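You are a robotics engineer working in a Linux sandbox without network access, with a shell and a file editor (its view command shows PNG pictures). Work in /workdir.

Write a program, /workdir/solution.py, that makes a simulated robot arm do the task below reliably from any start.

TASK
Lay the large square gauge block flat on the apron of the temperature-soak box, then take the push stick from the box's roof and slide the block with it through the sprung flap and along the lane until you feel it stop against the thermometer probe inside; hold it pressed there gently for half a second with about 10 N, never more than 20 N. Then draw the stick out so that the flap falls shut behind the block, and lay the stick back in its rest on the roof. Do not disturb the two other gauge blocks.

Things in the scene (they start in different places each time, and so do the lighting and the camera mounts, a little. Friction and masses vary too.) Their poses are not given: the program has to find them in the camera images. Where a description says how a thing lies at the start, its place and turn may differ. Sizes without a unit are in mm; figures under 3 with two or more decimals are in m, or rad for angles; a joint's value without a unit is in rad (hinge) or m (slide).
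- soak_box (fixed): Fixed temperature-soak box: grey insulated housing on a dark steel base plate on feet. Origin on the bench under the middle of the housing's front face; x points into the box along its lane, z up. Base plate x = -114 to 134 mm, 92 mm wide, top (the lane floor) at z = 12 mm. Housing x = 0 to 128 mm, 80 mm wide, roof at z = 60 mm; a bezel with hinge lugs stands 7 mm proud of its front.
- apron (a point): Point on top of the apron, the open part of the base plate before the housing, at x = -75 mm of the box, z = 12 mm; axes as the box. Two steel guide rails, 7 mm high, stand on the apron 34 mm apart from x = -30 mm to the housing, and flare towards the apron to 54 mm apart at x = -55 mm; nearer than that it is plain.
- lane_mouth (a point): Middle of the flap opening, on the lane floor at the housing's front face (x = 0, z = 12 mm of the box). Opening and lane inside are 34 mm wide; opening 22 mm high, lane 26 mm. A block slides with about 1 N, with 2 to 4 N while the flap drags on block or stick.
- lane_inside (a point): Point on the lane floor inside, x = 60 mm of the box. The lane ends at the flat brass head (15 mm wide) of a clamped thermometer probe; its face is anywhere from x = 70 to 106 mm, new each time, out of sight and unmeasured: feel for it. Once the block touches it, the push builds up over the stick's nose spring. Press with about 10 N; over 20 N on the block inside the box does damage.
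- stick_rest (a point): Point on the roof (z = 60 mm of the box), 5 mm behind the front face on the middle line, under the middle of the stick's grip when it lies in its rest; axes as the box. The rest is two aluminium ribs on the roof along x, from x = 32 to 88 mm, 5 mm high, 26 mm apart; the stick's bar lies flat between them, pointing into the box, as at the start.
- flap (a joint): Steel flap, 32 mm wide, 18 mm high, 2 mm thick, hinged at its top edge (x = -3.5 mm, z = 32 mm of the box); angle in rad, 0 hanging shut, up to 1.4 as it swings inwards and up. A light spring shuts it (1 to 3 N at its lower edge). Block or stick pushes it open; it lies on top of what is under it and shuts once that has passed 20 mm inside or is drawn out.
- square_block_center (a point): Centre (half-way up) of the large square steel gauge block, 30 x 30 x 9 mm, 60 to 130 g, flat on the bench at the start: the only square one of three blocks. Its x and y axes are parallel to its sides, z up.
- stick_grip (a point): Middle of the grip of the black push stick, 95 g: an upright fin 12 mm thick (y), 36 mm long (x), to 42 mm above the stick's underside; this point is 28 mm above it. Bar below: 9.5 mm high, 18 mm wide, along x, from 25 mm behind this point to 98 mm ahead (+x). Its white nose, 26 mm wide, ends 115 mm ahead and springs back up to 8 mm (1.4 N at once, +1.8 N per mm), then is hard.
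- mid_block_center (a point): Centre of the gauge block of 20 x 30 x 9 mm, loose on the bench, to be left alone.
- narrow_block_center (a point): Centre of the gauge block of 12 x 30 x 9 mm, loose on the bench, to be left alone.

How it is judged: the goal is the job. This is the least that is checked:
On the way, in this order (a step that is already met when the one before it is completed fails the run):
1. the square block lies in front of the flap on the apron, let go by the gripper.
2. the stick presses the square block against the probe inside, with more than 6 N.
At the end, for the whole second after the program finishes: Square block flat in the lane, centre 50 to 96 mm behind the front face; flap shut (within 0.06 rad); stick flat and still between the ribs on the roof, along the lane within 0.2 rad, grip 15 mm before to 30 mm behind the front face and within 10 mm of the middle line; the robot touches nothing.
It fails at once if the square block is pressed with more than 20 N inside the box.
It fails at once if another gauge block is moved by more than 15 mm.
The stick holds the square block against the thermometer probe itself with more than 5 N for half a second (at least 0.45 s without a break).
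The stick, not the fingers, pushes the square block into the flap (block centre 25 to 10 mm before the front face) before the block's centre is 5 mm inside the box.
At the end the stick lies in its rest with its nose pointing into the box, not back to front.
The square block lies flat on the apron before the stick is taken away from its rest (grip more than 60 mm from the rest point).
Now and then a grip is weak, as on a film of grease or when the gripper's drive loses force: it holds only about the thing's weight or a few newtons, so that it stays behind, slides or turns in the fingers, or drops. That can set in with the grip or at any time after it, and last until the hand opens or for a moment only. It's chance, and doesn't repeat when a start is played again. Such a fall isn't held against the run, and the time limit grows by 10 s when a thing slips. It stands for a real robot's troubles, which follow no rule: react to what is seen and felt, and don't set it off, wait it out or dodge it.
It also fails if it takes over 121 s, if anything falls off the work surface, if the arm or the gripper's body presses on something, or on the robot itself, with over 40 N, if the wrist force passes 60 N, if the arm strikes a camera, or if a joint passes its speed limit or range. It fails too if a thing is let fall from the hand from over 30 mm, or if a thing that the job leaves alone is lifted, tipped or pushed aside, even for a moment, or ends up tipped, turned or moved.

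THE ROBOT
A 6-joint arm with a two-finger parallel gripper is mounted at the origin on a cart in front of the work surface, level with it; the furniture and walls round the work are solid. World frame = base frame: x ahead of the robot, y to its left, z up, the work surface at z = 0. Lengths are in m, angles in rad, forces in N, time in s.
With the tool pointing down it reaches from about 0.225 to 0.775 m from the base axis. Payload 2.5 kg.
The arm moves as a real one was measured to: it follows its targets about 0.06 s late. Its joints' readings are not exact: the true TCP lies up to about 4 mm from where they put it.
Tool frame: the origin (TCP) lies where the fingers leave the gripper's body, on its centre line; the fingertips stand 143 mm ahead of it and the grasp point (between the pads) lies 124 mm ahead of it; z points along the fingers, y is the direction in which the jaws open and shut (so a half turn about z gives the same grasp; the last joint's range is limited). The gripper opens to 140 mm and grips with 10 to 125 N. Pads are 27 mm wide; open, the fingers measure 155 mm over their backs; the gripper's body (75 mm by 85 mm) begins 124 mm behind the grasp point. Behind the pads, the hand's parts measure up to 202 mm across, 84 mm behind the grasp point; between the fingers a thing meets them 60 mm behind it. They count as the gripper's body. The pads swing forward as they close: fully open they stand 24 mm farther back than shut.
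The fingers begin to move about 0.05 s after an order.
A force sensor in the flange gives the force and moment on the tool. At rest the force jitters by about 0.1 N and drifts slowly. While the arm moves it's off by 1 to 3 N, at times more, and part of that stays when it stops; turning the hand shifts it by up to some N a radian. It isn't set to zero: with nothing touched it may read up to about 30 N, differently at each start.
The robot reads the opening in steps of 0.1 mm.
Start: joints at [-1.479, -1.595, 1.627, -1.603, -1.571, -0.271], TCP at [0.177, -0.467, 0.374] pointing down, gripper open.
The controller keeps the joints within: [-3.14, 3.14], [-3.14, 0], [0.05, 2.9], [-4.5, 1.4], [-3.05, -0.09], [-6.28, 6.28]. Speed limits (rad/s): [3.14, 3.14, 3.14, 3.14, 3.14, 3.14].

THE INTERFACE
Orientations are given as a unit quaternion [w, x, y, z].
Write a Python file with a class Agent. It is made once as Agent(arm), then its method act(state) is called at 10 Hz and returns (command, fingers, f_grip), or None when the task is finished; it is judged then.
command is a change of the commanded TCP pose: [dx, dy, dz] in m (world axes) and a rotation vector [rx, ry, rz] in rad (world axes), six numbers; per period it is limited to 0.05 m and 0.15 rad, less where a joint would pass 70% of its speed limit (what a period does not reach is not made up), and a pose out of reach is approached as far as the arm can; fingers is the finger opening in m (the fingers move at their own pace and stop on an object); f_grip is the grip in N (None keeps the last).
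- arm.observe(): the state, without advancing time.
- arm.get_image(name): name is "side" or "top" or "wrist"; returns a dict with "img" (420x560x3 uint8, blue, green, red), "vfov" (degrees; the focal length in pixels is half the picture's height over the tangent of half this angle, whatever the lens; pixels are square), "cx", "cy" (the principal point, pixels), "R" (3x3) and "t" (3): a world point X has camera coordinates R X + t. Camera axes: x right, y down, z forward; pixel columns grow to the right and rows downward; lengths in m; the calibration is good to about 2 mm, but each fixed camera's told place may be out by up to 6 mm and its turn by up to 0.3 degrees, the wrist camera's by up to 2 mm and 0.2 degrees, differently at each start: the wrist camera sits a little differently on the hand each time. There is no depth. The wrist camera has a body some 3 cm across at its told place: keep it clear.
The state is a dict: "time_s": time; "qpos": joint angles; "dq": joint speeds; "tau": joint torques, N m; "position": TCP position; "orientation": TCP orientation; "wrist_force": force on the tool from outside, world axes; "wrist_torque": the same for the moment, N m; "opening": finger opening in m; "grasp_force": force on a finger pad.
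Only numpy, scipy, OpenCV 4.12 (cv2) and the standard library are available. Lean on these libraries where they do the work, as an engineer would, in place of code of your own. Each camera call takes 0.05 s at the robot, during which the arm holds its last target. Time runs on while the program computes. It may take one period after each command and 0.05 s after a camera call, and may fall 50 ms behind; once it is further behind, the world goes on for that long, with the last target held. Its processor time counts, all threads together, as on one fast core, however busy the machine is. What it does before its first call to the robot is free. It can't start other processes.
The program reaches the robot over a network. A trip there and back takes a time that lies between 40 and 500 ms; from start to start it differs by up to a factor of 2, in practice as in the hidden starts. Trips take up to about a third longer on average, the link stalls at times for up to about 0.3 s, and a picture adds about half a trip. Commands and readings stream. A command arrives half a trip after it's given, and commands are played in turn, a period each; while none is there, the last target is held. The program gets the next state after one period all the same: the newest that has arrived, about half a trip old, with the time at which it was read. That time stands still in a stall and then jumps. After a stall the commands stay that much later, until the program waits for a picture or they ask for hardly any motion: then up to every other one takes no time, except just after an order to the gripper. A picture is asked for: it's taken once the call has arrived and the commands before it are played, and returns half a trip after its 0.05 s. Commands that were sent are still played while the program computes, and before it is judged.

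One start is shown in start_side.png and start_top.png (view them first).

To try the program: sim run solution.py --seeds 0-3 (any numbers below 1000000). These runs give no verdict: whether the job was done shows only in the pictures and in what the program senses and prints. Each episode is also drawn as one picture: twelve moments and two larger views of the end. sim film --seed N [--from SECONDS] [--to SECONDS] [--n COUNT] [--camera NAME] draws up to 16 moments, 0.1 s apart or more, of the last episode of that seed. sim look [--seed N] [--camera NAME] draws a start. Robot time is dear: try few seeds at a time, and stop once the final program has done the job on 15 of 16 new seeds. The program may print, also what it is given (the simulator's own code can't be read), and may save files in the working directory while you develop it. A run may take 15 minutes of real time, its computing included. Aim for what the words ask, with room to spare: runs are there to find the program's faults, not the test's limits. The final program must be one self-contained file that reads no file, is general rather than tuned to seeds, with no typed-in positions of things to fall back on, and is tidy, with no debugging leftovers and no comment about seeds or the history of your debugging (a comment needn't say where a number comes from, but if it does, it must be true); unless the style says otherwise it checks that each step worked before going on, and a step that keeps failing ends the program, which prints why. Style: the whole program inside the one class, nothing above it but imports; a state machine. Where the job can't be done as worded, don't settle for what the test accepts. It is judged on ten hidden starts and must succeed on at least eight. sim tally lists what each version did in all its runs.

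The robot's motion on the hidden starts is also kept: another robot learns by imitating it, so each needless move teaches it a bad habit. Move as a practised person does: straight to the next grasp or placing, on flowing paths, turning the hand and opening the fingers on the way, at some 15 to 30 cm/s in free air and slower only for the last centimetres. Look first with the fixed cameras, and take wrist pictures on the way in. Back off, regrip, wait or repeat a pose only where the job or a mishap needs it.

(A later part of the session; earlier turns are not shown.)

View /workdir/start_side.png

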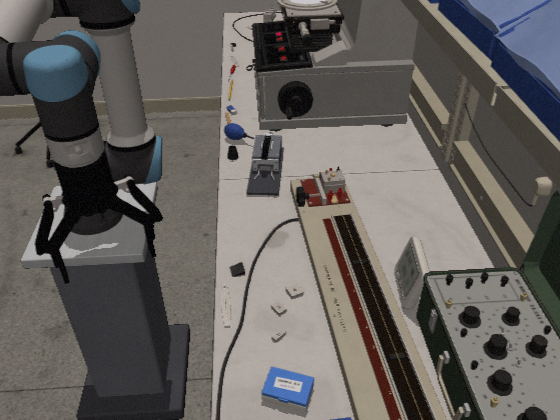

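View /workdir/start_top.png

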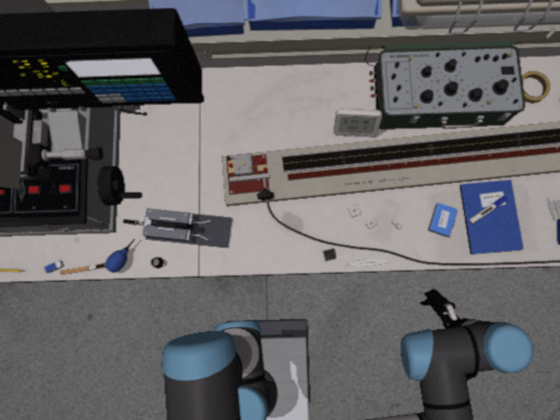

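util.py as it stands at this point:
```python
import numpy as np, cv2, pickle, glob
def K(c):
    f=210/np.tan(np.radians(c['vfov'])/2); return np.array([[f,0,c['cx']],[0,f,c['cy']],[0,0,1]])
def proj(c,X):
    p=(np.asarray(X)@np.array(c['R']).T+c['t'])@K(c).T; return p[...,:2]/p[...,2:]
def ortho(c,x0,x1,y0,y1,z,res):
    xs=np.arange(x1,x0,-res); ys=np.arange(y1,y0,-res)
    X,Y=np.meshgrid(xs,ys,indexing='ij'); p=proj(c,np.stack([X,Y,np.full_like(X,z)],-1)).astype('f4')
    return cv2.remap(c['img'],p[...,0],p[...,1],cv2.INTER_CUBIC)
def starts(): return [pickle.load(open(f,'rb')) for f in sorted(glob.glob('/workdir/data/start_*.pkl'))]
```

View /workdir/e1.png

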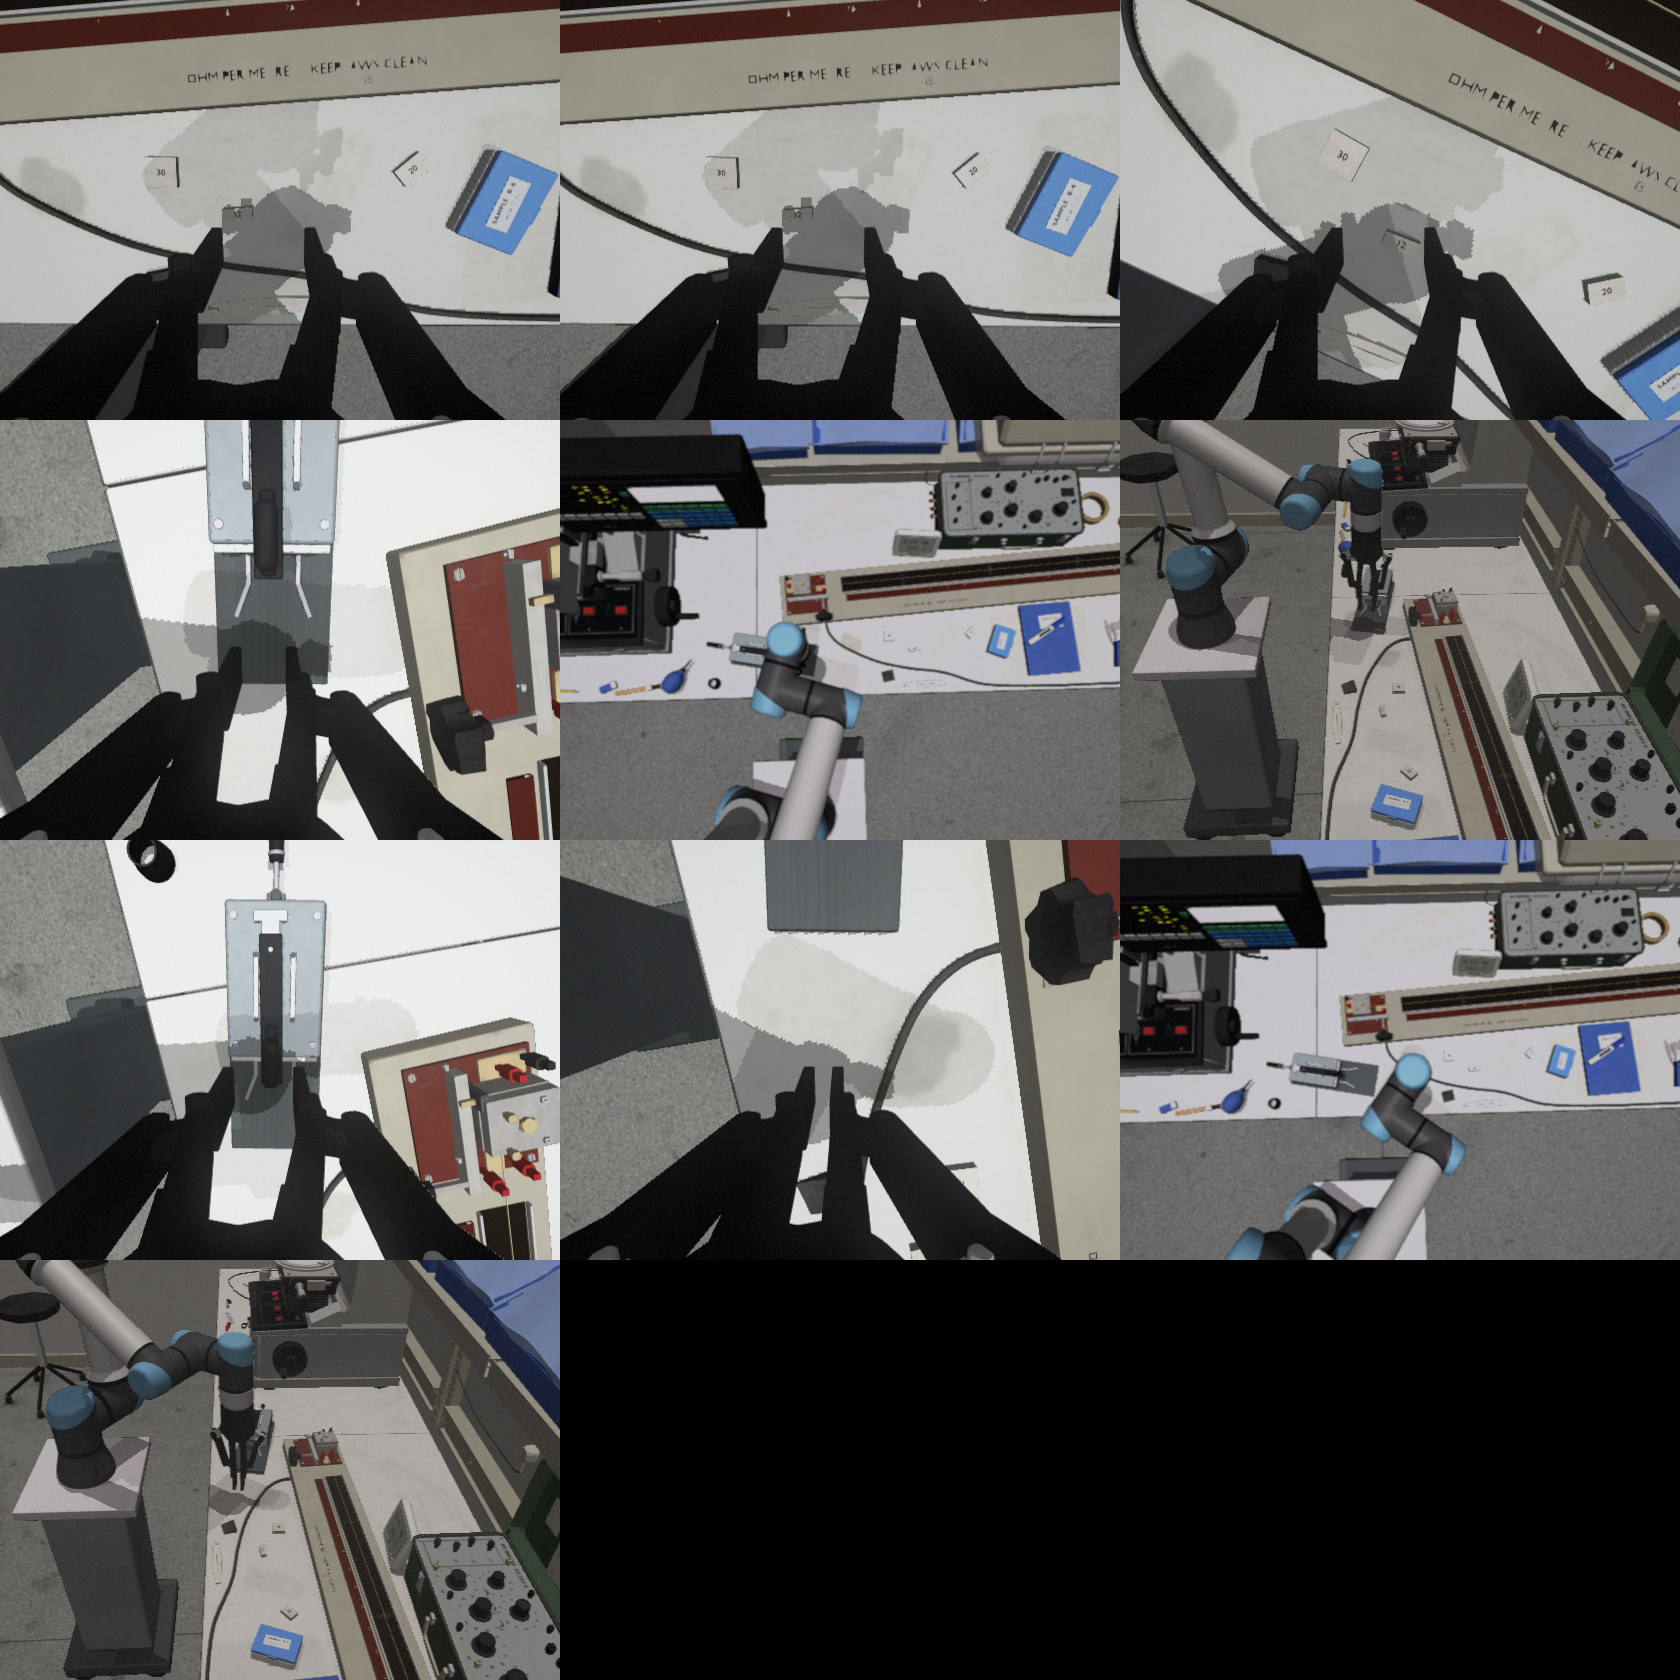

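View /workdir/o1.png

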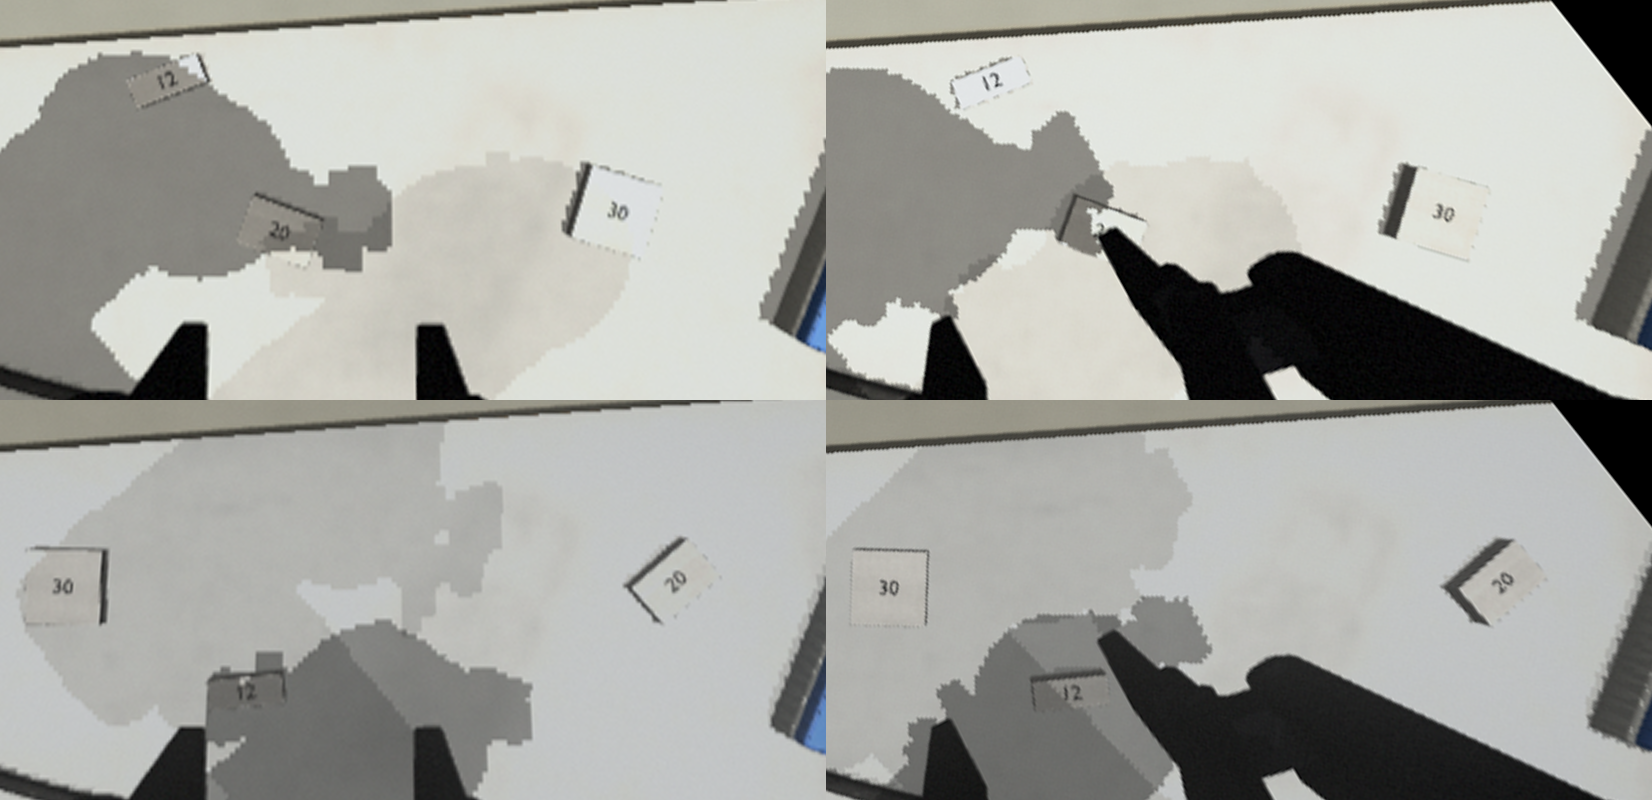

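```bash
cd /workdir; python3 -c "
from util import *
ims=[]
for k,f in enumerate(sorted(glob.glob('data/ex_*'))):
    log,pics=pickle.load(open(f,'rb'))
    for j in (5,8):
        im=pics[j]['img'][0:320,190:350]; im=(255*(im/255)**.6).astype('u1')
        ims.append(cv2.resize(im,None,fx=3,fy=3,interpolation=cv2.INTER_CUBIC))
cv2.imwrite('o1.png',np.hstack(ims))
"
```

View /workdir/o1.png

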